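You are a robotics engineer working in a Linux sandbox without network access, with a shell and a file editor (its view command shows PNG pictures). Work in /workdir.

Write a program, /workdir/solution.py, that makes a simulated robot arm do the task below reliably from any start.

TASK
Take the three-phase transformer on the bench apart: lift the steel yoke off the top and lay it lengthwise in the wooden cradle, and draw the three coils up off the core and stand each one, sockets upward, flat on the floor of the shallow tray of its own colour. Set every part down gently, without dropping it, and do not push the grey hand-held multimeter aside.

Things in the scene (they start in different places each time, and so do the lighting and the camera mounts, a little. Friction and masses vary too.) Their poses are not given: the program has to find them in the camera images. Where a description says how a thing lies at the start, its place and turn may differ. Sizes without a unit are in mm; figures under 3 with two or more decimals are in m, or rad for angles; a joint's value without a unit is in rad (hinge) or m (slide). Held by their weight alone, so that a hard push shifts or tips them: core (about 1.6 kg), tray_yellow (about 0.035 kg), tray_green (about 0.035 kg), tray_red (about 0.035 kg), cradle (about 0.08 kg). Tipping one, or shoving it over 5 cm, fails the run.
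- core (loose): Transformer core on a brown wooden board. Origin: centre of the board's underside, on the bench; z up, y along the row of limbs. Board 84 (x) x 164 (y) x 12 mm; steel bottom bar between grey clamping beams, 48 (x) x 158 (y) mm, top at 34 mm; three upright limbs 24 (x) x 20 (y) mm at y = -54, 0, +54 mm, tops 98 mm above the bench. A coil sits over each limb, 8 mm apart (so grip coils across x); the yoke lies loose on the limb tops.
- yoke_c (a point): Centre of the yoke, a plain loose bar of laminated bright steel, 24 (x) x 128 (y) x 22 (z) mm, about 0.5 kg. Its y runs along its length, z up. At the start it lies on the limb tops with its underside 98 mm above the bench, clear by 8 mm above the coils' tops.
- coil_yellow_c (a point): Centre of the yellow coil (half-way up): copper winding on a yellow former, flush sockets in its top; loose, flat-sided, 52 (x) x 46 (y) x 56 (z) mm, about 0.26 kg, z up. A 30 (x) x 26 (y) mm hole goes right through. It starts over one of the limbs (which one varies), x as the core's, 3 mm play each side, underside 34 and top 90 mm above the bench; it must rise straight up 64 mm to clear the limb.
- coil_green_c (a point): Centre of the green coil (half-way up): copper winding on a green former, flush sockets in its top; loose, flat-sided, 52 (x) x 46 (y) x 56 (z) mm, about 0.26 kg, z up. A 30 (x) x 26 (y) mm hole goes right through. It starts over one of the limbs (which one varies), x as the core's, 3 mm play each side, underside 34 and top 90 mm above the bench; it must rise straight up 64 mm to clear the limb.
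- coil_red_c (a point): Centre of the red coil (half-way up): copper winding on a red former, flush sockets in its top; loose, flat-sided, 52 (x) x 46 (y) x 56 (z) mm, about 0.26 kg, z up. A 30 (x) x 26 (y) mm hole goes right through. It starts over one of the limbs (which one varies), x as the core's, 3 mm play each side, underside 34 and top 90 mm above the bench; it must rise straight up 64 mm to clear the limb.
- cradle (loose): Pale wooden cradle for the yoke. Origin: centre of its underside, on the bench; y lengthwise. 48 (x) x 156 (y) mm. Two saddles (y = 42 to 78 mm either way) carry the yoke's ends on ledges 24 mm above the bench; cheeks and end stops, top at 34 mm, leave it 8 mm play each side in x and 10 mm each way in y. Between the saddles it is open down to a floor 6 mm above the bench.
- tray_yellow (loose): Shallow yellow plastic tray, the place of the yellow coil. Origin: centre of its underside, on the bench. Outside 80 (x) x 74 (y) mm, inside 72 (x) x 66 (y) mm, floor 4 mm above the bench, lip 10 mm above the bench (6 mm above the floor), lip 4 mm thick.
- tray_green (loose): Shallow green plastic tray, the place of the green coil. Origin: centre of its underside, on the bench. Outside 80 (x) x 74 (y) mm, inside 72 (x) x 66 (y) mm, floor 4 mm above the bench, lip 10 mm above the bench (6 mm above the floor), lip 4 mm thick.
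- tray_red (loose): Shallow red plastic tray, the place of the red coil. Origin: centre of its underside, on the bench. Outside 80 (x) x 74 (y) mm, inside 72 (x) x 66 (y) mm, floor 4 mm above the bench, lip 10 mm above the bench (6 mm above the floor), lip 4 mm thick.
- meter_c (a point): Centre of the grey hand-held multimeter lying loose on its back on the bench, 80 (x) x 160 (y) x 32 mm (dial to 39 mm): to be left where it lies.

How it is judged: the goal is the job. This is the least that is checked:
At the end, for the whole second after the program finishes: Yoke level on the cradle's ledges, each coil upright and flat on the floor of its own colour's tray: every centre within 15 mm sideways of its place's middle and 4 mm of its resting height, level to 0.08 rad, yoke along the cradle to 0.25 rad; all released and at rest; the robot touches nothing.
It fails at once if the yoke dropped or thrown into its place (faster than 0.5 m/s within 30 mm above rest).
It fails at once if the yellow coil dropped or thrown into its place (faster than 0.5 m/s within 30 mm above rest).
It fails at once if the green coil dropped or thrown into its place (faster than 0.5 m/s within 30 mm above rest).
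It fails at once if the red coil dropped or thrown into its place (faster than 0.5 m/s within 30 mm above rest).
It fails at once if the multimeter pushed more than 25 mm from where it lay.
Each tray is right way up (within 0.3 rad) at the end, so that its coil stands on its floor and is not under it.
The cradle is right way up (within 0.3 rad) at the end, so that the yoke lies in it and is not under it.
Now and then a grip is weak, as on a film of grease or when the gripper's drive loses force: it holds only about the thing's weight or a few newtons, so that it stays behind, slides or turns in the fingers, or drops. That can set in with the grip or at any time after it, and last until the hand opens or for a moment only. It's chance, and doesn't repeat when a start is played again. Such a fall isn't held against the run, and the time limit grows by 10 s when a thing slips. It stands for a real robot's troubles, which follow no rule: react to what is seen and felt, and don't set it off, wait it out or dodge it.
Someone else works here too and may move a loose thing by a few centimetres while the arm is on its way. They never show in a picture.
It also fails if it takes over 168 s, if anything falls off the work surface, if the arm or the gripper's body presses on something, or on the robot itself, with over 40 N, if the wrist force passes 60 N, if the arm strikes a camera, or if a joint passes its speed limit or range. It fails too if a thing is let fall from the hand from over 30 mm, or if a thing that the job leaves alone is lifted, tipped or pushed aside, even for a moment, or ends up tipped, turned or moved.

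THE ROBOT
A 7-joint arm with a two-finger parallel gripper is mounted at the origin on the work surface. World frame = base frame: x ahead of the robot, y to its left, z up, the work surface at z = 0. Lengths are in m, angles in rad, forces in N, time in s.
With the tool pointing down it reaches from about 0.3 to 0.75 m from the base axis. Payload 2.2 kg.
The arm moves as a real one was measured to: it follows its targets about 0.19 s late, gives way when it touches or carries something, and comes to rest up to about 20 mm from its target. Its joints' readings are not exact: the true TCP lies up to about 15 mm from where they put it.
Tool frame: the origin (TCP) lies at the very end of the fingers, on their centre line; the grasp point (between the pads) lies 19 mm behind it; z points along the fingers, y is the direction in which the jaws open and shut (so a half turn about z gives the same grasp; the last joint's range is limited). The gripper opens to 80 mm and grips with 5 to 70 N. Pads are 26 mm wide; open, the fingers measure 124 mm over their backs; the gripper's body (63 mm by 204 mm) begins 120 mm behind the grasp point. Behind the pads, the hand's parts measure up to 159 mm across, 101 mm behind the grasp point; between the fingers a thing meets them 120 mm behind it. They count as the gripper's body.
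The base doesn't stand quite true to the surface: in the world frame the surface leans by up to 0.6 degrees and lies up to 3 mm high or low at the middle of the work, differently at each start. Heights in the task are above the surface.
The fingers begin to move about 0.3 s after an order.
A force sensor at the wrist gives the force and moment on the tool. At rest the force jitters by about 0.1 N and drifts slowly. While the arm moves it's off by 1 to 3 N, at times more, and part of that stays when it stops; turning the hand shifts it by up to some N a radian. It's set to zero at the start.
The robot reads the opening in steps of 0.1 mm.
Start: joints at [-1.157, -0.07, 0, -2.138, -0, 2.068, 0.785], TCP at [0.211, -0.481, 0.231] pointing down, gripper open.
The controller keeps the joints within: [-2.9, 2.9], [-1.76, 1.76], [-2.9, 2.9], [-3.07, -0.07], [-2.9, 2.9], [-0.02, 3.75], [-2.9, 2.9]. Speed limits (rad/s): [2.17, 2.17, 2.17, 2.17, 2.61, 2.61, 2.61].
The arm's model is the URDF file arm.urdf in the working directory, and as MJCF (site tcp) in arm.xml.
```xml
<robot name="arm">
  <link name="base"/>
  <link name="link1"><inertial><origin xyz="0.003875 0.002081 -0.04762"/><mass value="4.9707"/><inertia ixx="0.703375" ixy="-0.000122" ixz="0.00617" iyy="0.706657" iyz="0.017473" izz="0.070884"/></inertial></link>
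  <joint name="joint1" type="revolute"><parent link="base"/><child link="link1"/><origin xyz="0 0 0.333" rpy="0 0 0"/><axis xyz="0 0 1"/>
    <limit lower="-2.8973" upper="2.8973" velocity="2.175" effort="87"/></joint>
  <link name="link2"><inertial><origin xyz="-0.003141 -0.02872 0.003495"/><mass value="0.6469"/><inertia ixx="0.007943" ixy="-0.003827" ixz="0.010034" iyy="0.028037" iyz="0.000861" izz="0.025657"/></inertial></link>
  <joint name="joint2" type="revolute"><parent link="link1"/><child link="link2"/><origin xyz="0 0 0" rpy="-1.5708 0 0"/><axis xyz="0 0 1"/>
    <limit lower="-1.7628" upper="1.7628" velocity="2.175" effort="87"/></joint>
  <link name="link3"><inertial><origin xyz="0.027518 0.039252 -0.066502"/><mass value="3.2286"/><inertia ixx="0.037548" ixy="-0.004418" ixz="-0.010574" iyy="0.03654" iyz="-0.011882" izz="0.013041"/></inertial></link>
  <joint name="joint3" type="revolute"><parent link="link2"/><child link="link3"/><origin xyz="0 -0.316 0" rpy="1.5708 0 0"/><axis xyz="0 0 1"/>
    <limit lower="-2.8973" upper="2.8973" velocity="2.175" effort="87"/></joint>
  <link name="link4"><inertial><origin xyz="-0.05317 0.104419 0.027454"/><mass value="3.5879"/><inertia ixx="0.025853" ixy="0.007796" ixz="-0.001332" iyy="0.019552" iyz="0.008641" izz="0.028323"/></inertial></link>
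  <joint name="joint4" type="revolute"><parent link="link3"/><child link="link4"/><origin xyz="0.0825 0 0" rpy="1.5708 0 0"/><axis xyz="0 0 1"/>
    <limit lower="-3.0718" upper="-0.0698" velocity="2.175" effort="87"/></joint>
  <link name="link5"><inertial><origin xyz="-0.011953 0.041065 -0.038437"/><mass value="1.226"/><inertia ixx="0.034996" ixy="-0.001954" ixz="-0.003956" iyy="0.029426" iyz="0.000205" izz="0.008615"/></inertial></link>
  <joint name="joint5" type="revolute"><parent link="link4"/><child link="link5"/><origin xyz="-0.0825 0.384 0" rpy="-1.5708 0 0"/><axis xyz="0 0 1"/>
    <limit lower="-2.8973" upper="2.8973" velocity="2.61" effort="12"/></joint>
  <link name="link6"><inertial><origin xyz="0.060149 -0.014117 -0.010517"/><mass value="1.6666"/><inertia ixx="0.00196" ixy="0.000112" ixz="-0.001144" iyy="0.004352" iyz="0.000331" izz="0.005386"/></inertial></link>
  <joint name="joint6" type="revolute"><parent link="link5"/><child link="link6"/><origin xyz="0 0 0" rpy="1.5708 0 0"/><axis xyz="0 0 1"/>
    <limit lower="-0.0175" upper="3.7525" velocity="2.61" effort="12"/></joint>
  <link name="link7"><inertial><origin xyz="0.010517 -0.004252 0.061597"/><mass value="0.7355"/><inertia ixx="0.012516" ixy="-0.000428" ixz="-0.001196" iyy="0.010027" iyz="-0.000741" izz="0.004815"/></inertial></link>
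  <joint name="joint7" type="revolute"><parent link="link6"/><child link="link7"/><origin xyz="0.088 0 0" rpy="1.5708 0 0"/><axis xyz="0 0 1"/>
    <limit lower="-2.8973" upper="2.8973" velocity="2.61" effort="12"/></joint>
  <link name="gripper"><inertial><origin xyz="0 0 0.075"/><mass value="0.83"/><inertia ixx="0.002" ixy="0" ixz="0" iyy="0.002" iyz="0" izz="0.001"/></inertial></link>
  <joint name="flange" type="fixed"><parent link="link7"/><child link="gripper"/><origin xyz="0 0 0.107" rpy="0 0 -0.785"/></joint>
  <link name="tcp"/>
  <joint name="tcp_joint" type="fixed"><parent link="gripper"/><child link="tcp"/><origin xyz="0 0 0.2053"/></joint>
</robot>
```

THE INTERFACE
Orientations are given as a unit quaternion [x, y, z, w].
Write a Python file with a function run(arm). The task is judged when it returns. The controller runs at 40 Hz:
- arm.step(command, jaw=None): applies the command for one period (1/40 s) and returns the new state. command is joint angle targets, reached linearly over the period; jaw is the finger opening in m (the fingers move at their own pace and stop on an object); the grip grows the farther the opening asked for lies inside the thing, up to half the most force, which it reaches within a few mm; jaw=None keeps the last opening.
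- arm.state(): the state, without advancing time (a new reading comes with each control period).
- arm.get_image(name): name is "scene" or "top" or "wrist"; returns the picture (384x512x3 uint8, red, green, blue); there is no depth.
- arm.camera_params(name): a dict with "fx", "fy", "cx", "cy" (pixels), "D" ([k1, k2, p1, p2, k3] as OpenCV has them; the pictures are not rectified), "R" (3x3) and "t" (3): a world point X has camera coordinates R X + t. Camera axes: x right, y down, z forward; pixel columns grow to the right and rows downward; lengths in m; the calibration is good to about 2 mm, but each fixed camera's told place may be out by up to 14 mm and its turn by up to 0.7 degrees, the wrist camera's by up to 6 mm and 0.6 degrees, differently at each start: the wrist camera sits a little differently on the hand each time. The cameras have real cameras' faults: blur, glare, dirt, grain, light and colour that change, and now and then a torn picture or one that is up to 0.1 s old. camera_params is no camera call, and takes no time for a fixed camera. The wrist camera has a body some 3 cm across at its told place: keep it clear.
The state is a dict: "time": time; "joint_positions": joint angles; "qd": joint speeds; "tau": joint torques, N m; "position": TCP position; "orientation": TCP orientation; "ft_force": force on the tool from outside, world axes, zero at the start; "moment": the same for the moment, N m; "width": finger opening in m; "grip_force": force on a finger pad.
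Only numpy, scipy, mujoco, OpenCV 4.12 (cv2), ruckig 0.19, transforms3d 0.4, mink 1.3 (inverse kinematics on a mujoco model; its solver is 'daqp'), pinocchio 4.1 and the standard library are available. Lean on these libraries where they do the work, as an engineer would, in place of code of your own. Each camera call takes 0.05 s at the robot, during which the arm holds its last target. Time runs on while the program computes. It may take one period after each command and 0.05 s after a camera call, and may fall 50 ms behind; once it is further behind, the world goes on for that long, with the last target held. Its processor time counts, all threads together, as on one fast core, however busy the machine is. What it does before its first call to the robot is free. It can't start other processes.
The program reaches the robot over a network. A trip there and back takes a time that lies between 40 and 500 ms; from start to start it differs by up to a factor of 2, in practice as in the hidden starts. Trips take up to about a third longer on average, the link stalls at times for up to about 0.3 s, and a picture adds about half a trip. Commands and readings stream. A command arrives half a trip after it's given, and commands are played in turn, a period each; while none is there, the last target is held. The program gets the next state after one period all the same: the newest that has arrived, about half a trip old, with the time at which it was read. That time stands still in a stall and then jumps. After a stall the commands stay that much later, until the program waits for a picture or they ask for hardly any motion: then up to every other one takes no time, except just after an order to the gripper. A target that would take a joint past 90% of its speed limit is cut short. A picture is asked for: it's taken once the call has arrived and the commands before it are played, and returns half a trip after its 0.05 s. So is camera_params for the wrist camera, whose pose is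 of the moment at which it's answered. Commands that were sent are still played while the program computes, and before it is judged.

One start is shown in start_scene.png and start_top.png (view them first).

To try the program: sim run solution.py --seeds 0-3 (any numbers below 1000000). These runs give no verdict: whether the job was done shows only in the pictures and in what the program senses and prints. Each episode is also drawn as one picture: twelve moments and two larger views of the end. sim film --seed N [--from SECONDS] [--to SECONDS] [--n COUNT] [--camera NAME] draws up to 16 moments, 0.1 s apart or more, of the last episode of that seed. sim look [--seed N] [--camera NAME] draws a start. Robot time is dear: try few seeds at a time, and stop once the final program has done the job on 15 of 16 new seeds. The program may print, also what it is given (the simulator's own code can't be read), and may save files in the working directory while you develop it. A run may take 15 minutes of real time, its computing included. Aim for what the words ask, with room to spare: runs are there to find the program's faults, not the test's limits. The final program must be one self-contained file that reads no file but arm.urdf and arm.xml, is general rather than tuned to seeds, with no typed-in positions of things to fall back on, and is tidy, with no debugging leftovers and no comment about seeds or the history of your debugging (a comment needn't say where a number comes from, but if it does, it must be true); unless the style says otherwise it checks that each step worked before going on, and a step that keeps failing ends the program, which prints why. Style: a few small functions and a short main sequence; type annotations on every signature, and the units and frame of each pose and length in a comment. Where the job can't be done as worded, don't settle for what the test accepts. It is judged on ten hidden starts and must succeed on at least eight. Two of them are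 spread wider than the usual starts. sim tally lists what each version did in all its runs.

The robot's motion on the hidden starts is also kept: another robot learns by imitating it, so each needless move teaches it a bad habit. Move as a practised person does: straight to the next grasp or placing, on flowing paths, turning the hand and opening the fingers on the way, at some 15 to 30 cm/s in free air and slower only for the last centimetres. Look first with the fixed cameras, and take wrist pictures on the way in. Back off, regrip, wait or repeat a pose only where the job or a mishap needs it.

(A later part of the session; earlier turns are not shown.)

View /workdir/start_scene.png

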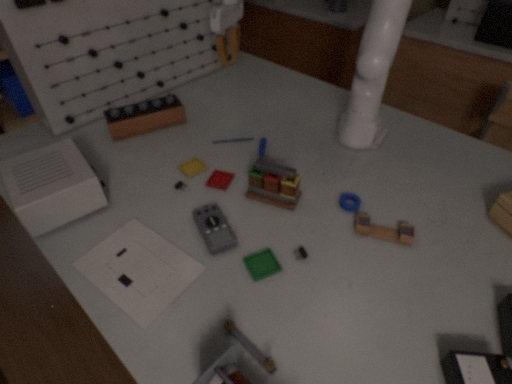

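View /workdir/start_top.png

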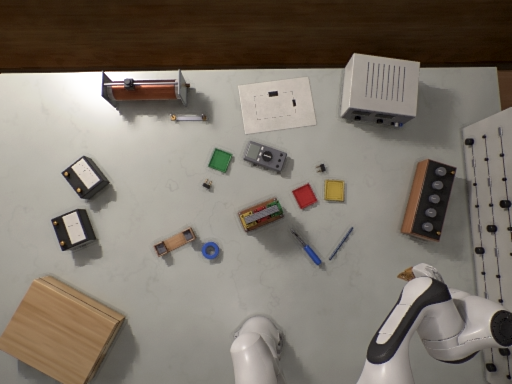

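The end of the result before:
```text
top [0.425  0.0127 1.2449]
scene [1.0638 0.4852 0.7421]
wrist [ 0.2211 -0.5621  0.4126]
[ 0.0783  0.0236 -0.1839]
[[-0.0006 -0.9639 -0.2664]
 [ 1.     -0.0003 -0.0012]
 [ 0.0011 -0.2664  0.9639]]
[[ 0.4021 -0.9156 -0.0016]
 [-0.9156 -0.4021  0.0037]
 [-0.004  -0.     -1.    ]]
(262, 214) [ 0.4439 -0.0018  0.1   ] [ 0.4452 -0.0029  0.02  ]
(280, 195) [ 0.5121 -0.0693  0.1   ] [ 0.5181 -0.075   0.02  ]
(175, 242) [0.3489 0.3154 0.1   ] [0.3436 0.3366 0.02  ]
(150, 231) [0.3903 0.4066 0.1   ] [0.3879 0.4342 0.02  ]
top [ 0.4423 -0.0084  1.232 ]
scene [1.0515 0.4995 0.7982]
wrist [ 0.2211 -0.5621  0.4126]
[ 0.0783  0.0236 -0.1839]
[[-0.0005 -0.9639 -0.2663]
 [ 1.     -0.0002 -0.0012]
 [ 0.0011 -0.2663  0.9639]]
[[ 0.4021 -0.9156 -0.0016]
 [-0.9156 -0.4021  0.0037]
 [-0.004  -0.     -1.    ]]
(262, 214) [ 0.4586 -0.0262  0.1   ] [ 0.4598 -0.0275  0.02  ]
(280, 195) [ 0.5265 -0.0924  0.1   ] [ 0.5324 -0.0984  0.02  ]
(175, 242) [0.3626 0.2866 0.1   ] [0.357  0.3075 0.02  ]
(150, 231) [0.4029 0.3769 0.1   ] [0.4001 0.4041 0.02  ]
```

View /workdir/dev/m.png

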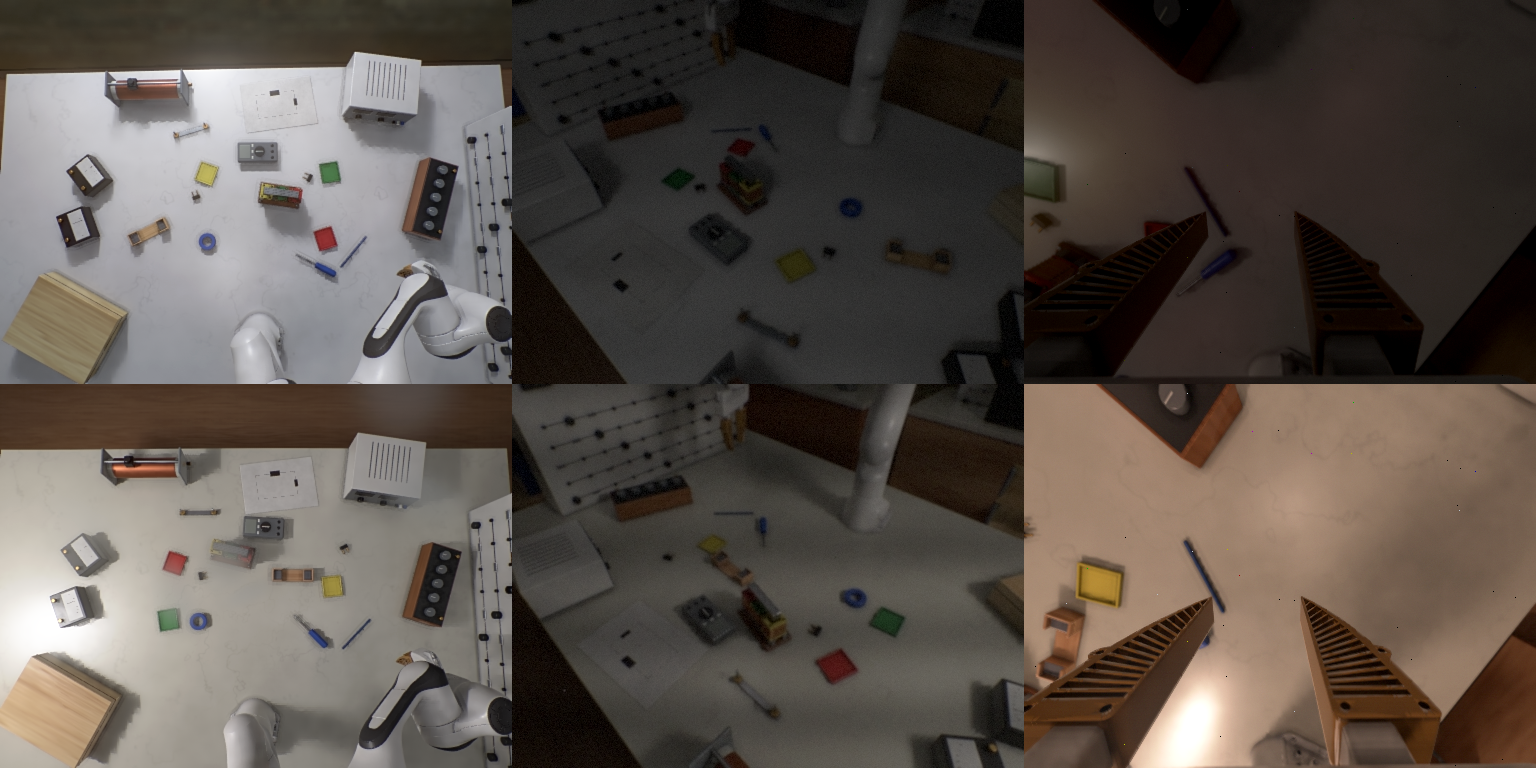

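```bash
cd /workdir; cat > dev/ex1.py <<'E'
import numpy as np, pickle, mujoco
from scipy.spatial.transform import Rotation as Rot
M=mujoco.MjModel.from_xml_path('arm.xml');D=mujoco.MjData(M)
def fk(q):
    D.qpos[:]=q;mujoco.mj_kinematics(M,D);mujoco.mj_comPos(M,D);return D.site_xpos[0].copy(),D.site_xmat[0].reshape(3,3).copy()
def down(y): return Rot.from_euler('z',y).as_matrix()@np.diag([1,-1,-1.])
def ik(p,y,q):
    q=q.copy()
    for _ in range(6):
        x,R=fk(q);J=np.zeros((6,7));mujoco.mj_jacSite(M,D,J[:3],J[3:],0)
        e=np.r_[p-x,Rot.from_matrix(down(y)@R.T).as_rotvec()]
        J[:,2]=0
        q+=np.linalg.lstsq(J,e,rcond=None)[0]
    return q
def run(arm):
    log=[];ims=[];s=arm.state();S={'q':np.array([-1.157,-0.07,0,-2.138,0,2.068,0.785])}
    p,R=fk(S['q']);S['x']=np.r_[p,np.arctan2(R[1,0],R[0,0])]
    def step(j=None):
        s=arm.step(S['q'],j);log.append((S['q'].copy(),S['x'].copy(),j,s));return s
    def mv(x,T,j=None,w=1.0):
        x0=S['x'];x=np.array(x);n=int(T*40)
        for i in range(1,n+1):
            u=i/n;u=u**3*(10-15*u+6*u*u);S['x']=x0+(x-x0)*u;S['q']=ik(S['x'][:3],S['x'][3],S['q']);step(j)
        for i in range(int(w*40)):step(j)
    def pic(n='wrist'):
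        im=arm.get_image(n);s=arm.state();ims.append((n,im,arm.camera_params(n),s,len(log)))
    pic('top');pic('scene');pic()
    cx,cy,Y=0.5265,-0.0924,np.pi/2-0.1
    mv([cx,cy,0.22,Y],3);pic();pic('top');pic('scene')
    mv([cx,cy,0.17,Y],1);pic()
    mv([cx,cy,0.14,Y],1,0.05);pic()
    mv([cx,cy,0.14,Y],.5,0.0);pic()
    mv([cx,cy,0.17,Y],1,0.08)
    mv([0.40,0.39,0.14,Y+0.5],2.5);pic()
    mv([0.40,0.39,0.09,Y+0.5],1);pic()
    mv([0.59,0.18,0.14,Y],2);pic()
    mv([0.59,0.18,0.08,Y],1);pic()
    mv([0.59,0.18,0.18,Y],1)
    mv([0.59,-0.29,0.18,Y],3);pic()
    mv([0.59,-0.29,0.08,Y],1);pic()
    mv([0.36,-0.26,0.08,Y],1.5);pic()
    pickle.dump((log,ims),open('/workdir/data/ex1.pkl','wb'))
E
sim run dev/ex1.py --seeds 1; cat > dev/b.py <<'E'
import pickle,numpy as np,cv2
np.set_printoptions(precision=4,suppress=True,linewidth=200)
log,ims=pickle.load(open('data/ex1.pkl','rb'))
L=[i[1][...,::-1] for i in ims]
while len(L)%4:L.append(L[0]*0)
cv2.imwrite('dev/m.png',np.vstack([np.hstack(L[i:i+4]) for i in range(0,len(L),4)]))
for n,im,p,s,k in ims[3:]:
    q,x,j,s=log[k-1];print(x,(s['position']-x[:3])*1e3,(s['joint_positions']-q)*1e3,s['ft_force'],s['width'])
E
python dev/b.py; python -c "import matplotlib"
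```

View /workdir/dev/m.png

```text
seed 1: ran (42.04 s)
  peaks (forces smoothed over 0.04 s; joint_speed as a share of its limit): {'wrist_N': 1.12, 'joint_speed': 0.45}
seed 1 drawn, picture: /workdir/pics/film_3_1.png
1 run
[ 0.5265 -0.0924  0.22    1.4708] [-6.0659  1.2233 -5.1659] [ -4.6582 -10.4762   5.0124 -25.539    0.0039  11.8372  21.0368] [-1.3849  3.3346  0.1651] 0.08052000000000001
[ 0.5265 -0.0924  0.22    1.4708] [-6.0659  1.2233 -5.1659] [ -4.6582 -10.4762   5.0124 -25.539    0.0039  11.8372  21.0368] [-1.3849  3.3346  0.1651] 0.08052000000000001
[ 0.5265 -0.0924  0.22    1.4708] [-6.0659  1.2233 -5.1659] [ -4.6582 -10.4762   5.0124 -25.539    0.0039  11.8372  21.0368] [-1.3849  3.3346  0.1651] 0.08052000000000001
[ 0.5265 -0.0924  0.17    1.4708] [-2.7061  0.692  -2.7872] [ -4.6533   9.0706   5.006    7.7074   0.0226 -15.9003  20.9751] [-0.9396  3.4211  0.3811] 0.08052000000000001
[ 0.5265 -0.0924  0.14    1.4708] [-2.8553  0.7454 -2.01  ] [ -4.6824   6.987    5.0185   7.3655   0.0094 -16.9146  20.9844] [-1.0867  3.4278  0.1619] 0.050050000000000004
[ 0.5265 -0.0924  0.14    1.4708] [-2.8526  0.7316 -1.987 ] [ -4.6869   6.9483   5.0002   7.3761   0.0058 -16.9395  20.9913] [-0.937   3.4902  0.1623] 0.00044
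[0.4    0.39   0.14   1.9708] [-2.8123 -4.3031 -4.3453] [ -7.7375  -8.7186   5.5336 -24.8677  -0.0264  18.1599 -21.9261] [-2.0141  2.6817 -0.0136] 0.07997
[0.4    0.39   0.09   1.9708] [-1.1541 -2.5182 -3.0045] [ -7.7151   8.7331   5.5274   7.5499   0.0003 -14.3536 -21.9319] [-1.955   2.8943  0.1319] 0.07997
[0.59   0.18   0.14   1.4708] [-1.5717 -1.4325 -5.0643] [ 12.8412  -9.9773 -13.6466 -32.6279   0.0378  37.3186 -22.3085] [-1.0561  3.3965  0.2237] 0.07997
[0.59   0.18   0.08   1.4708] [-2.1561 -1.9069 -4.0137] [ 12.8673   9.9865 -13.6666   7.6283   0.0223 -12.8682 -22.1186] [-1.3153  3.3933 -0.1028] 0.07997
[ 0.59   -0.29    0.18    1.4708] [-1.3866  2.2539 -5.724 ] [ 16.8789 -12.1862 -14.4132 -36.3553   0.0056  35.9071  22.876 ] [-1.1214  3.3097  0.0451] 0.07997
[ 0.59   -0.29    0.08    1.4708] [-2.0906  2.0883 -5.8917] [ 16.8254  13.7964 -14.4067   9.8069   0.013  -13.2022  22.8283] [-1.1925  3.1226  0.2246] 0.07997
[ 0.36   -0.26    0.08    1.4708] [ 1.3827  2.4786 -6.3173] [ 20.4706  29.1373 -14.3972  21.1896   0.0195 -16.1354  24.3482] [-1.2945  3.4097  0.2772] 0.07997
Traceback (most recent call last):
  File "<string>", line 1, in <module>
    import matplotlib
ModuleNotFoundError: No module named 'matplotlib'
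```

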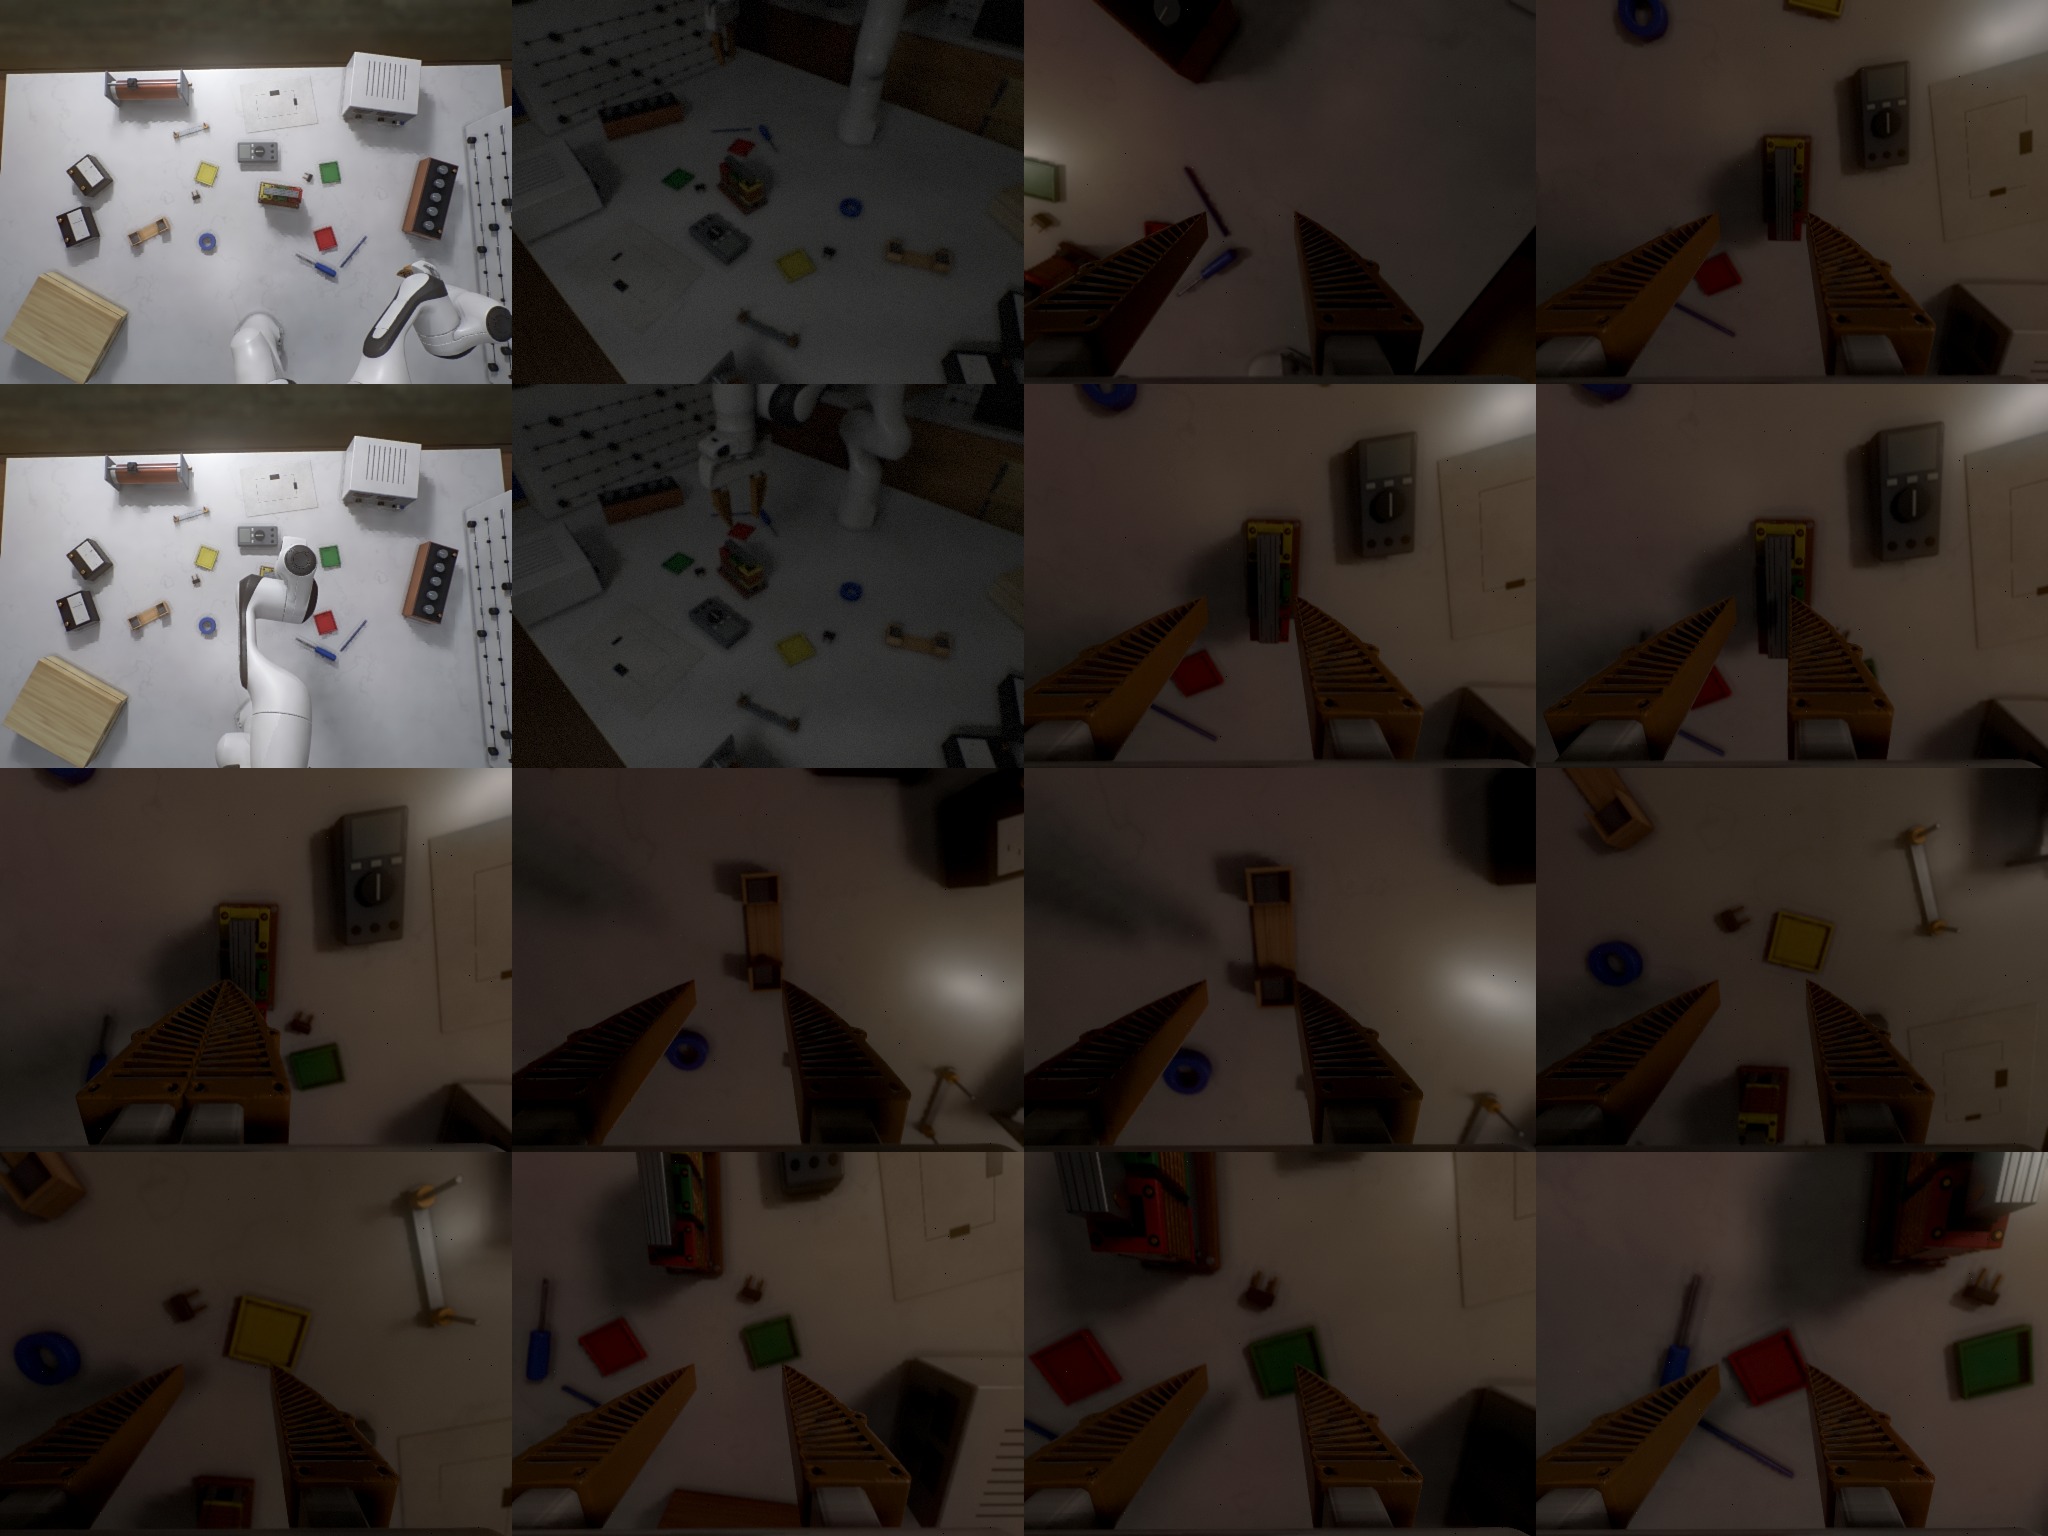

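```bash
cd /workdir; cat > dev/b.py <<'E'
import pickle,numpy as np,cv2
np.set_printoptions(precision=4,suppress=True,linewidth=200)
log,ims=pickle.load(open('data/ex1.pkl','rb'))
def en(im,b,f):
    x=im[b[1]:b[3],b[0]:b[2],::-1].astype(float);x=x/np.percentile(im,80,axis=(0,1))[::-1]
    return cv2.resize(np.clip(x**.6*220,0,255).astype('u1'),None,fx=f,fy=f,interpolation=cv2.INTER_CUBIC)
a=[en(ims[k][1],(165,100,325,290),4) for k in (6,10,12)]
b=[en(ims[14][1],(100,0,260,190),4),en(ims[2][1],(150,190,310,380),4),en(ims[8][1],(140,130,300,320),4)]
cv2.imwrite('dev/m.png',np.vstack([np.hstack(a),np.hstack(b)]))
for k in range(0,170,6):
    q,x,j,s=log[k];print(k,round(s['time'],3),(s['joint_positions']-q)*1e3,s['qd'])
E
python dev/b.py
```

View /workdir/dev/m.png

```text
0 1.208 [-0.0295  3.5329 -0.0092 -0.4995  0.0232  0.0361  0.016 ] [-0.0005  0.0007 -0.0003  0.0004 -0.0003  0.0001 -0.0004]
6 1.358 [-1.5662  4.7161 -0.0109  0.9638 -0.0146 -0.24    3.2168] [ 0.0002 -0.0008 -0.0008  0.0002 -0.0004  0.0002  0.0003]
12 1.467 [-9.1342 10.6047  0.0211  8.0242 -0.0153 -1.431  19.0625] [-0.0006 -0.001  -0.0001  0.0004  0.0008  0.0006 -0.0005]
18 1.658 [-26.4803  23.5316   0.0278  23.4851   0.0053  -3.9194  54.6022] [ 0.0006  0.0001 -0.0006  0.0006  0.      0.0001  0.0001]
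24 1.808 [-55.4149  44.1682   0.0037  47.7524   0.0274  -7.685  113.3229] [ 0.0221  0.0005 -0.0003 -0.0035  0.0004 -0.0001 -0.0004]
30 1.958 [-90.509   71.2462  -0.0019  77.1928  -0.0105 -12.1479 183.5987] [ 0.0939 -0.0003  0.0012 -0.027  -0.0001 -0.0004 -0.1676]
36 2.108 [-128.8238  101.2015    0.0131  105.9441    0.0055  -16.7242  250.1841] [ 0.1749 -0.0221  0.0017 -0.0688 -0.0001 -0.001  -0.3282]
42 2.258 [-168.7694  121.3726   -0.0128  123.924    -0.0256  -20.7736  310.2932] [ 0.2668 -0.112   0.0016 -0.145   0.0004  0.0006 -0.4863]
48 2.408 [-207.0976  122.9986    0.0201  125.1519    0.0458  -24.1998  360.312 ] [ 0.3665 -0.1849  0.0035 -0.2031 -0.0008  0.0011 -0.6305]
54 2.558 [-240.0751  106.8618    0.4263  109.5765   -0.0209  -27.1747  398.1304] [ 0.463  -0.2104  0.0064 -0.2249 -0.0009 -0.0004 -0.7528]
60 2.708 [-263.5336   76.8881    1.3478   79.8324    0.0157  -28.6234  423.4115] [ 0.5507 -0.193   0.0094 -0.2119 -0.0017  0.0199 -0.8469]
66 2.858 [-273.6788   38.2957    2.5191   40.448     0.0231  -27.2674  436.599 ] [ 0.62   -0.14    0.0085 -0.1629 -0.0012  0.0305 -0.9107]
72 3.0 [-274.209    -1.8879    3.5086   -1.2429    0.0215  -24.488   445.7297] [ 0.6587 -0.0689  0.0071 -0.0894 -0.0012  0.0319 -0.9466]
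78 3.167 [-243.9828  -38.9154    4.3714  -41.0172    0.0165  -19.4283  418.4718] [ 0.66    0.0013  0.0049 -0.0063 -0.001   0.0297 -0.9608]
84 3.308 [-219.0942  -74.6808    4.7976  -78.1799   -0.0087  -12.9267  401.1851] [ 0.627   0.0023  0.0032  0.001  -0.0008  0.0459 -0.9423]
90 3.458 [-181.5913 -104.0107    4.993  -112.7969    0.018    -1.5398  361.4843] [ 0.5596  0.0746  0.0011  0.0495 -0.0007  0.0522 -0.8979]
96 3.6 [-145.828  -113.5366    4.9896 -127.3342    0.032     6.1537  314.9895] [ 0.472   0.1797  0.0005  0.1741 -0.0008  0.0181 -0.8268]
102 3.758 [-103.6384  -99.7722    5.0208 -115.9977    0.0221    9.4829  244.7674] [ 0.3683  0.2331  0.0018  0.2357 -0.0006 -0.0003 -0.7075]
108 3.908 [-68.7014 -76.5553   5.0021 -94.0328   0.0233  11.1111 177.9231] [ 0.2738  0.2211  0.0006  0.2237 -0.0011 -0.0005 -0.5649]
114 4.058 [-39.2764 -50.9693   5.0253 -68.5392  -0.0088  11.768  115.6654] [ 0.1834  0.1742  0.0008  0.1788 -0.0001 -0.0009 -0.4091]
120 4.208 [-18.3248 -29.7227   4.9887 -46.6351   0.015   11.8084  67.1796] [ 0.1049  0.1151 -0.      0.1203  0.      0.0005 -0.2565]
126 4.35 [ -8.0046 -17.3498   5.0032 -33.6011  -0.0065  11.8383  39.8656] [ 0.0444  0.061   0.001   0.0662  0.0004  0.0002 -0.1341]
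132 4.508 [ -4.7296 -11.4376   5.0185 -27.1756   0.0216  11.8401  26.4209] [ 0.0026  0.0176 -0.      0.0205  0.0006  0.0003 -0.0472]
138 4.658 [ -4.6849 -10.4749   5.0122 -25.7666   0.0032  11.8475  22.388 ] [ 0.0007 -0.0012 -0.0006  0.0023  0.     -0.0007 -0.0129]
144 4.8 [ -4.6757 -10.4881   5.0019 -25.5592  -0.0208  11.8418  21.3879] [ 0.0001  0.0001 -0.0013  0.0005  0.0001 -0.0008 -0.003 ]
150 4.967 [ -4.6937 -10.4823   4.9969 -25.5542  -0.0082  11.829   21.0886] [ 0.0011  0.0005  0.0001  0.0013 -0.0001  0.0002 -0.0006]
156 5.117 [ -4.6595 -10.4928   5.0081 -25.5199  -0.0001  11.8474  21.0323] [ 0.0002 -0.0006 -0.0001  0.0006  0.0001 -0.0004 -0.    ]
162 6.517 [ -4.6771 -10.6514   5.029  -25.2202   0.0125  11.3687  21.0304] [ 0.0001 -0.0001 -0.0002  0.0002 -0.0001  0.0002  0.0003]
168 6.675 [ -4.679  -14.2326   5.0283 -19.4387   0.0148   1.9722  21.0291] [ 0.     -0.0006 -0.0004 -0.0003 -0.0001 -0.0003  0.    ]
```

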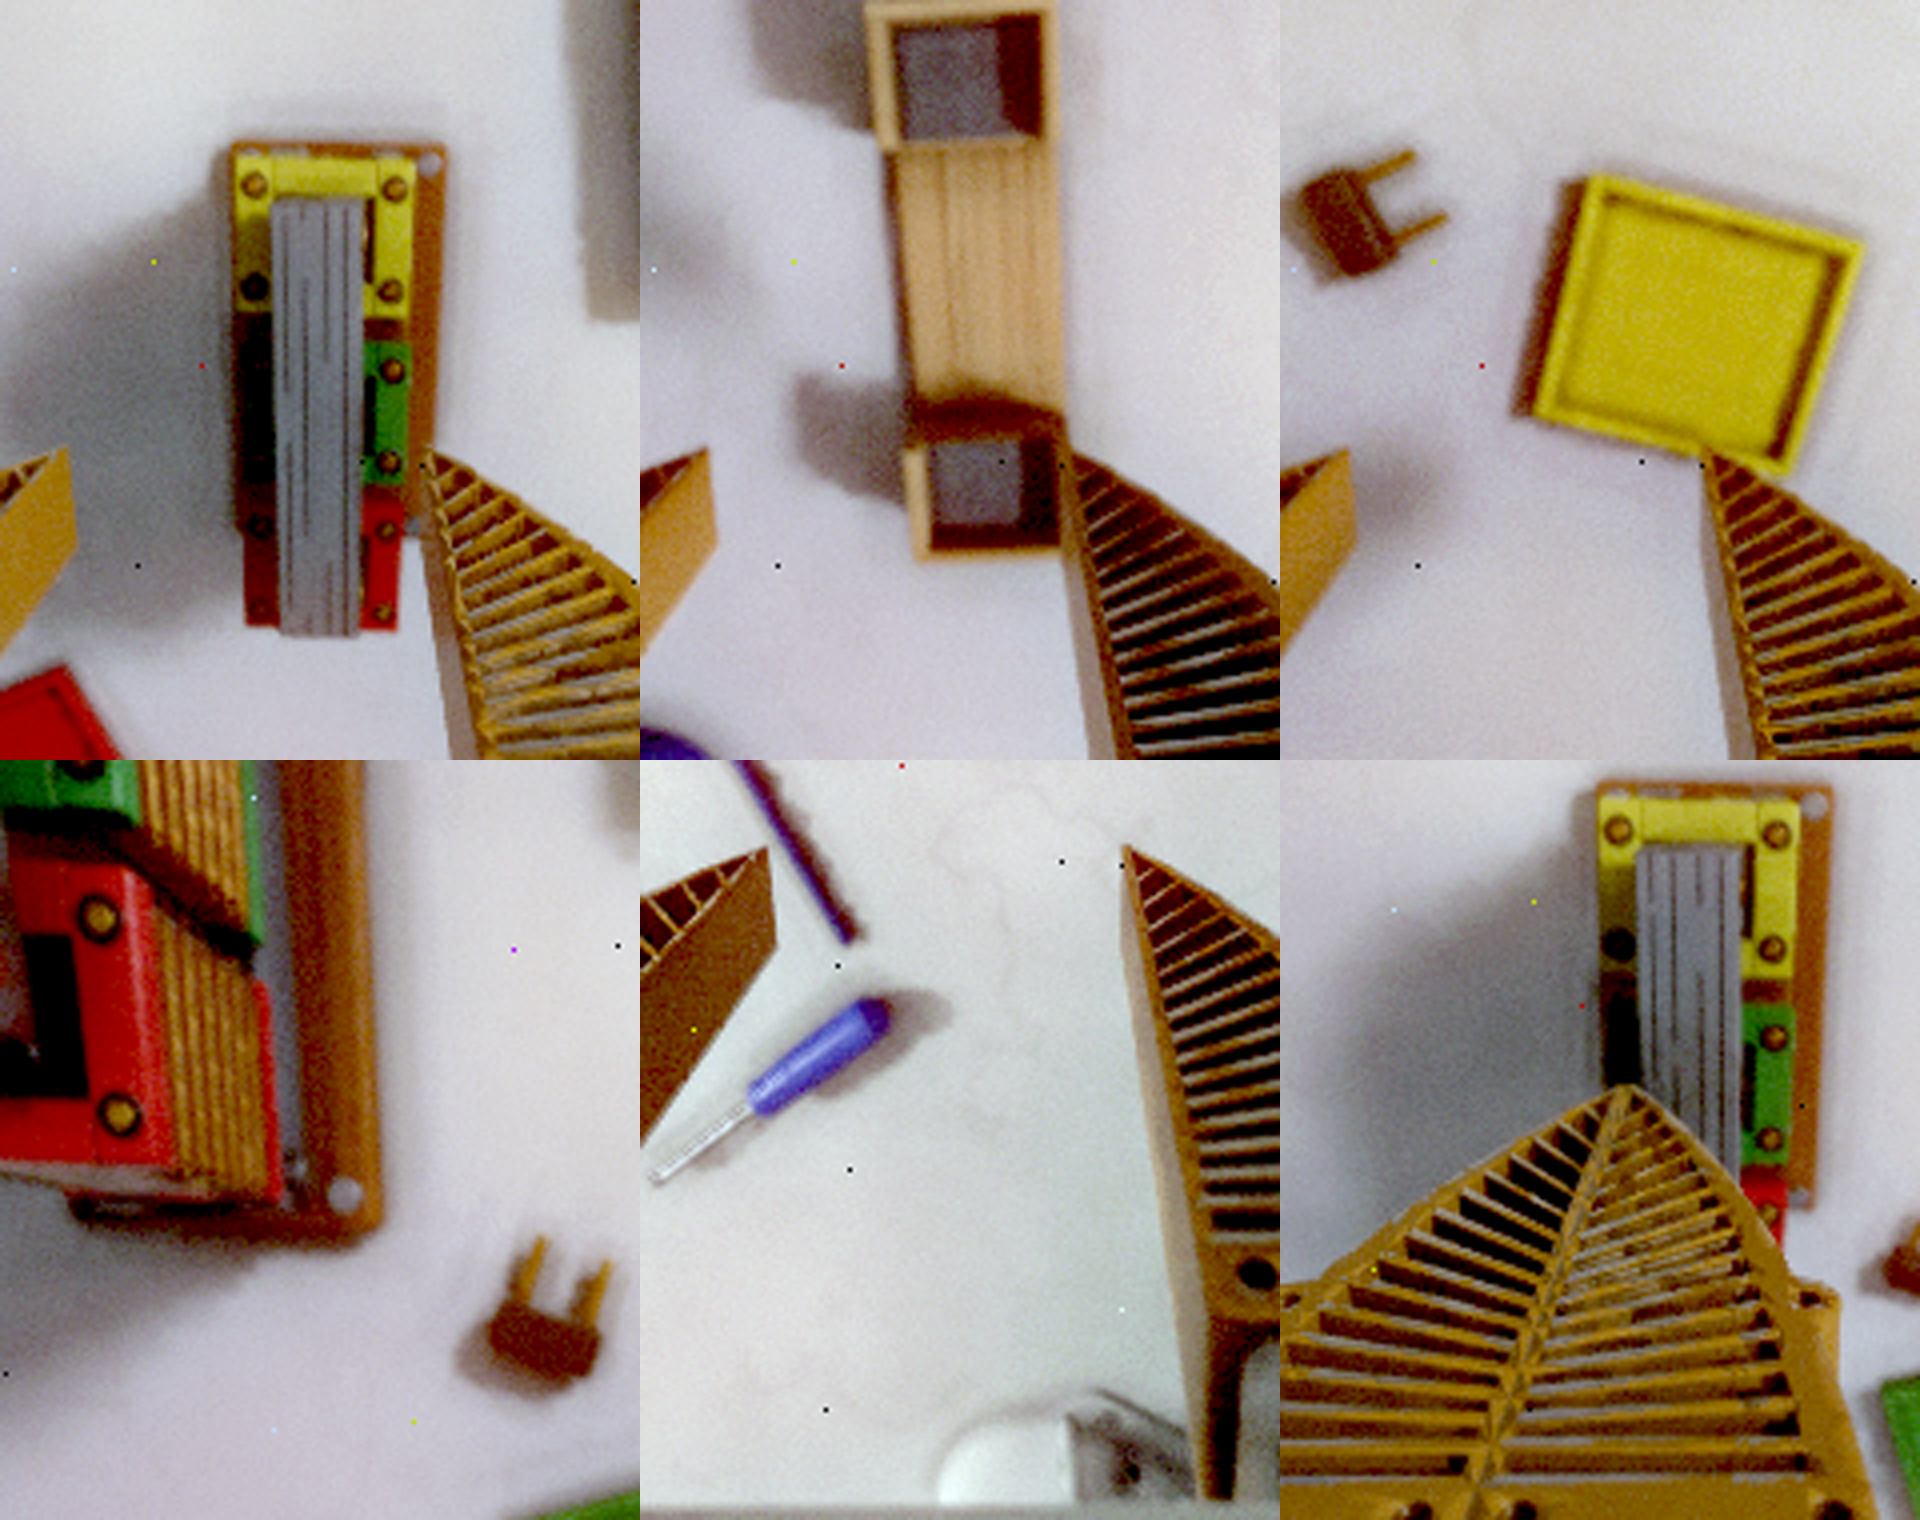

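```bash
cd /workdir; cat > dev/c.py <<'E'
import pickle,numpy as np,mujoco
from scipy.optimize import least_squares
np.set_printoptions(precision=3,suppress=True,linewidth=200)
log,ims=pickle.load(open('data/ex1.pkl','rb'))
M=mujoco.MjModel.from_xml_path('arm.xml');D=mujoco.MjData(M)
U=np.array([l[0] for l in log]);S=[l[3] for l in log]
Q=np.array([s['joint_positions'] for s in S]);V=np.array([s['qd'] for s in S]);T=np.array([s['time'] for s in S]);TAU=np.array([s['tau'] for s in S]);F=np.array([s['ft_force'] for s in S])
Js=[];G=[];Ms=[]
for q in Q:
    D.qpos[:]=q;mujoco.mj_forward(M,D);J=np.zeros((6,7));mujoco.mj_jacBody(M,D,J[:3],J[3:],M.body('gripper').id);Js.append(J);G.append(D.qfrc_bias.copy())
Js=np.array(Js);G=np.array(G)
Kq=np.diag([40,30,50,25,35,25,10.]);Kx=np.diag([750,750,750,15,15,15.])
for k in sorted(set(i[4] for i in ims[3:])):
    k-=1;J=Js[k]
    print((Kq+J.T@Kx@J)@(U[k]-Q[k]),(Kq+J.T@np.diag([400,400,400,15,15,15])@J)@(U[k]-Q[k]),TAU[k]-G[k])
for k in range(0,len(F),12):print(k,T[k],S[k]['position'],F[k],S[k]['width'])
E
python dev/c.py
```

```text
[ 0.415 -1.421 -0.023  3.44  -0.162  0.541 -0.521] [ 0.453 -0.634  0.015  2.155 -0.158  0.173 -0.521] [ 0.484 -0.551  0.049  2.213 -0.179  0.205 -0.492]
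[ 0.424 -1.683 -0.013  0.848 -0.19   0.778 -0.519] [ 0.457 -1.145  0.021  0.483 -0.188  0.721 -0.519] [ 0.471 -1.039  0.105  0.429 -0.173  0.767 -0.516]
[ 0.43  -1.276 -0.009  0.62  -0.208  0.766 -0.52 ] [ 0.461 -0.894  0.023  0.36  -0.207  0.722 -0.52 ] [ 0.484 -0.698  0.136  0.333 -0.307  0.779 -0.52 ]
[ 0.435 -1.265 -0.002  0.612 -0.208  0.765 -0.52 ] [ 0.464 -0.888  0.026  0.356 -0.207  0.721 -0.52 ] [ 0.512 -0.685  0.133  0.333 -0.174  0.742 -0.599]
[ 0.529 -1.473 -0.059  3.211  0.209  0.241  0.515] [ 0.289 -0.649 -0.298  1.989  0.199 -0.097  0.515] [ 0.028 -0.557 -0.403  1.87   0.166 -0.09   0.522]
[ 0.538 -1.745 -0.047  0.827  0.208  0.74   0.514] [ 0.294 -1.162 -0.291  0.462  0.203  0.671  0.514] [ 0.049 -1.062 -0.509  0.366  0.194  0.716  0.479]
[-0.763 -1.765  0.452  3.309  0.25  -0.415  0.554] [-0.801 -0.699  0.419  2.042  0.248 -0.76   0.554] [-0.857 -0.558  0.302  1.996  0.247 -0.816  0.557]
[-0.789 -2.372  0.449  1.194  0.286  0.77   0.556] [-0.817 -1.512  0.427  0.654  0.285  0.667  0.556] [-0.906 -1.39   0.421  0.603  0.278  0.682  0.463]
[-1.54  -2.081 -0.048  3.507 -0.171 -0.314 -0.521] [-1.    -0.856  0.45   2.212 -0.13  -0.669 -0.521] [-0.817 -0.805  0.581  2.249 -0.046 -0.738 -0.565]
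[-1.578 -3.553 -0.086  1.776 -0.144  0.91  -0.508] [-1.025 -2.207  0.429  0.952 -0.12   0.759 -0.508] [-0.772 -2.087  0.595  0.915 -0.098  0.791 -0.545]
[-1.463 -3.227  0.081  0.386 -0.207  0.806 -0.518] [-1.034 -2.298  0.507  0.127 -0.213  0.787 -0.518] [-0.954 -2.145  0.628  0.01  -0.258  0.776 -0.484]
0 1.2083 [ 0.211 -0.48   0.229] [ 0.03   0.004 -0.139] 0.08052000000000001
12 1.4667 [ 0.211 -0.48   0.229] [0.038 0.087 0.033] 0.08052000000000001
24 1.8083 [ 0.211 -0.48   0.229] [-0.55   0.19   0.278] 0.08052000000000001
36 2.1083 [ 0.223 -0.47   0.225] [-0.685  0.166 -0.273] 0.08052000000000001
48 2.4083 [ 0.253 -0.438  0.223] [ 0.358 -0.914  0.852] 0.08052000000000001
60 2.7083 [ 0.299 -0.381  0.223] [ 0.921 -1.604  0.727] 0.08052000000000001
72 3.0 [ 0.353 -0.312  0.222] [-0.958  0.967 -0.45 ] 0.08052000000000001
84 3.3083 [ 0.409 -0.235  0.221] [ 0.103  4.051 -0.445] 0.08052000000000001
96 3.6 [ 0.451 -0.169  0.22 ] [-0.352  3.192 -2.212] 0.08052000000000001
108 3.9083 [ 0.489 -0.121  0.217] [-2.471  3.878 -0.922] 0.08052000000000001
120 4.2083 [ 0.512 -0.097  0.215] [-0.395  3.23  -0.118] 0.08052000000000001
132 4.5083 [ 0.52  -0.091  0.215] [-1.073  3.394  0.046] 0.08052000000000001
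144 4.8 [ 0.52  -0.091  0.215] [-1.256  3.438  0.068] 0.08052000000000001
156 5.1167 [ 0.52  -0.091  0.215] [-1.287  3.306  0.192] 0.08052000000000001
168 6.675 [ 0.52  -0.091  0.215] [-1.38   3.301  0.129] 0.08052000000000001
180 6.9667 [ 0.52  -0.091  0.214] [-1.517  3.577  0.751] 0.08052000000000001
192 7.2583 [ 0.522 -0.091  0.203] [-1.282  2.819  0.343] 0.08052000000000001
204 7.5667 [ 0.523 -0.092  0.175] [-1.689  2.965 -0.589] 0.08052000000000001
216 7.8667 [ 0.524 -0.092  0.167] [-1.083  3.406  0.338] 0.08052000000000001
228 8.175 [ 0.524 -0.092  0.167] [-1.006  3.409  0.456] 0.08052000000000001
240 9.025 [ 0.524 -0.092  0.167] [-0.98   3.323  0.404] 0.08052000000000001
252 9.3333 [ 0.524 -0.092  0.167] [-0.987  3.339  0.449] 0.08052000000000001
264 9.6167 [ 0.524 -0.092  0.167] [-1.271  3.469  0.827] 0.07436000000000001
276 9.9333 [ 0.523 -0.092  0.154] [-0.977  3.473 -0.111] 0.05038
288 10.2417 [ 0.523 -0.092  0.14 ] [-1.032  3.266  0.223] 0.050050000000000004
300 10.5333 [ 0.524 -0.092  0.138] [-0.929  3.386  0.059] 0.050050000000000004
312 10.8333 [ 0.524 -0.092  0.138] [-1.012  3.371  0.09 ] 0.050050000000000004
324 11.7167 [ 0.524 -0.092  0.138] [-0.999  3.364  0.214] 0.050050000000000004
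336 12.0167 [ 0.524 -0.092  0.138] [-0.989  3.413  0.228] 0.050050000000000004
348 12.3083 [ 0.524 -0.092  0.138] [-0.994  3.483  0.166] 0.03432
360 12.6167 [ 0.524 -0.092  0.138] [-0.931  3.386  0.344] 0.00363
372 12.9167 [ 0.524 -0.092  0.138] [-1.126  3.419  0.354] 0.00044
384 13.7583 [ 0.524 -0.092  0.138] [-1.097  3.412  0.309] 0.00044
396 14.075 [ 0.524 -0.092  0.138] [-0.994  3.547  0.271] 0.00044
408 14.3667 [ 0.524 -0.092  0.138] [-1.3    3.412 -0.   ] 0.0187
420 14.65 [ 0.529 -0.093  0.148] [-1.065  3.101  0.11 ] 0.046970000000000005
432 14.975 [ 0.53  -0.093  0.159] [-1.333  3.341  0.378] 0.07799
444 15.2667 [ 0.529 -0.093  0.16 ] [-1.389  3.293  0.073] 0.07997
456 15.5333 [ 0.529 -0.093  0.16 ] [-1.254  3.204 -0.076] 0.07997
468 15.8667 [ 0.529 -0.093  0.16 ] [-1.262  3.076 -0.089] 0.07997
480 16.1583 [ 0.529 -0.092  0.16 ] [-1.417  3.213 -0.064] 0.07997
492 16.4667 [ 0.53  -0.078  0.159] [-1.284  2.674 -1.205] 0.07997
504 16.7583 [ 0.518 -0.026  0.157] [-1.513  2.872  0.805] 0.07997
516 17.0667 [0.491 0.067 0.153] [-3.045  3.231 -0.529] 0.07997
528 17.3667 [0.458 0.174 0.149] [-2.255  1.592 -2.245] 0.07997
540 17.6667 [0.421 0.269 0.146] [-2.582  2.753  0.172] 0.07997
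552 17.9667 [0.402 0.341 0.141] [-1.294  4.077 -0.115] 0.07997
564 18.2667 [0.396 0.378 0.136] [-1.745  3.754  0.269] 0.07997
576 18.5417 [0.397 0.385 0.135] [-2.439  3.073  0.213] 0.07997
588 18.8667 [0.397 0.386 0.136] [-2.054  2.839  0.07 ] 0.07997
600 19.7333 [0.397 0.386 0.136] [-2.089  2.695  0.01 ] 0.07997
612 20.0333 [0.397 0.386 0.136] [-2.118  2.69  -0.022] 0.07997
624 20.3333 [0.397 0.385 0.133] [-2.097  2.808  0.13 ] 0.07997
636 20.6333 [0.397 0.386 0.114] [-2.434  2.306  0.181] 0.07997
648 20.9333 [0.398 0.387 0.09 ] [-2.017  2.585 -0.519] 0.07997
660 21.2333 [0.399 0.387 0.087] [-1.946  2.948 -0.116] 0.07997
672 21.525 [0.399 0.387 0.087] [-1.9    2.915  0.121] 0.07997
684 22.3917 [0.399 0.387 0.087] [-1.843  2.857  0.117] 0.07997
696 22.6833 [0.399 0.387 0.087] [-1.864  2.854  0.183] 0.07997
708 22.9917 [0.403 0.383 0.087] [-1.88   3.774  0.563] 0.07997
720 23.2917 [0.431 0.353 0.089] [-2.514  3.549  1.065] 0.07997
732 23.5917 [0.483 0.301 0.101] [-2.613  3.01   1.05 ] 0.07997
744 23.8917 [0.532 0.24  0.121] [-0.988  3.035  0.286] 0.07997
756 24.1917 [0.569 0.195 0.133] [-1.016  2.322  1.602] 0.07997
768 24.4917 [0.586 0.179 0.135] [-0.211  3.334 -0.197] 0.07997
780 24.7833 [0.588 0.179 0.135] [-1.114  3.729 -0.105] 0.07997
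792 25.1 [0.588 0.179 0.135] [-1.048  3.384  0.121] 0.07997
804 25.975 [0.588 0.179 0.135] [-1.056  3.653 -0.04 ] 0.07997
816 26.275 [0.588 0.179 0.135] [-0.896  3.474  0.216] 0.07997
828 26.575 [0.586 0.178 0.126] [-1.637  3.396 -0.39 ] 0.07997
840 26.875 [0.586 0.178 0.098] [-2.222  3.881  0.291] 0.07997
852 27.175 [0.587 0.178 0.076] [-1.225  3.4   -0.48 ] 0.07997
864 27.475 [0.588 0.178 0.076] [-1.307  3.469 -0.087] 0.07997
876 27.775 [0.588 0.178 0.076] [-1.405  3.359 -0.061] 0.07997
888 28.6583 [0.588 0.178 0.076] [-1.22   3.351 -0.201] 0.07997
900 28.9583 [0.588 0.178 0.076] [-1.256  3.277 -0.227] 0.07997
912 29.2583 [0.594 0.18  0.099] [-1.645  4.067 -1.7  ] 0.07997
924 29.55 [0.595 0.181 0.154] [-0.855  3.686  0.392] 0.07997
936 29.85 [0.594 0.18  0.173] [-1.057  3.309 -0.483] 0.07997
948 30.15 [0.593 0.18  0.173] [-1.479  3.3    0.128] 0.07997
960 30.4583 [0.593 0.18  0.173] [-1.326  3.43  -0.077] 0.07997
972 30.7583 [0.593 0.18  0.173] [-1.223  3.418 -0.094] 0.07997
984 31.0583 [0.593 0.18  0.173] [-1.535  3.77  -0.193] 0.07997
996 31.3583 [0.597 0.166 0.173] [-1.259  4.067  1.4  ] 0.07997
1008 31.65 [0.6   0.126 0.17 ] [-0.854  3.269 -0.524] 0.07997
1020 31.9583 [0.599 0.054 0.172] [-1.915  4.304 -0.454] 0.07997
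1032 32.2667 [ 0.597 -0.034  0.172] [-2.549  3.747  0.574] 0.07997
1044 32.5667 [ 0.587 -0.12   0.173] [-1.008  2.77  -0.16 ] 0.07997
1056 32.8583 [ 0.585 -0.194  0.177] [-1.418  3.739  1.76 ] 0.07997
1068 33.1417 [ 0.585 -0.247  0.175] [-1.766  3.281  0.154] 0.07997
1080 33.4583 [ 0.586 -0.28   0.174] [-0.896  3.371  0.112] 0.07997
1092 33.7583 [ 0.588 -0.288  0.174] [-1.167  3.317 -0.236] 0.07997
1104 34.0583 [ 0.589 -0.288  0.174] [-1.111  3.457  0.093] 0.07997
1116 34.3583 [ 0.589 -0.288  0.174] [-1.259  3.232  0.116] 0.07997
1128 35.2333 [ 0.589 -0.288  0.174] [-1.154  3.418  0.128] 0.07997
1140 35.5333 [ 0.588 -0.288  0.173] [-0.776  3.016  0.783] 0.07997
1152 35.825 [ 0.587 -0.287  0.147] [-0.521  4.018  0.828] 0.07997
1164 36.125 [ 0.587 -0.287  0.092] [-1.208  2.578 -0.294] 0.07997
1176 36.4417 [ 0.588 -0.288  0.074] [-1.377  3.025  0.541] 0.07997
1188 36.7333 [ 0.588 -0.288  0.074] [-1.164  3.231  0.136] 0.07997
1200 37.6 [ 0.588 -0.288  0.074] [-0.962  3.148  0.127] 0.07997
1212 37.9 [ 0.588 -0.288  0.074] [-1.145  3.189  0.061] 0.07997
1224 38.2 [ 0.586 -0.288  0.072] [ 0.471  3.623 -0.307] 0.07997
1236 38.4833 [ 0.553 -0.288  0.067] [0.602 3.699 0.499] 0.07997
1248 38.8 [ 0.47  -0.281  0.068] [0.155 2.767 1.755] 0.07997
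1260 39.0833 [ 0.397 -0.268  0.071] [-2.557  4.013 -0.187] 0.07997
1272 39.4 [ 0.363 -0.259  0.073] [-2.513  4.011  0.172] 0.07997
1284 39.7 [ 0.361 -0.257  0.074] [-1.183  3.469  0.323] 0.07997
1296 40.0 [ 0.361 -0.258  0.074] [-1.29   3.518  0.237] 0.07997
```

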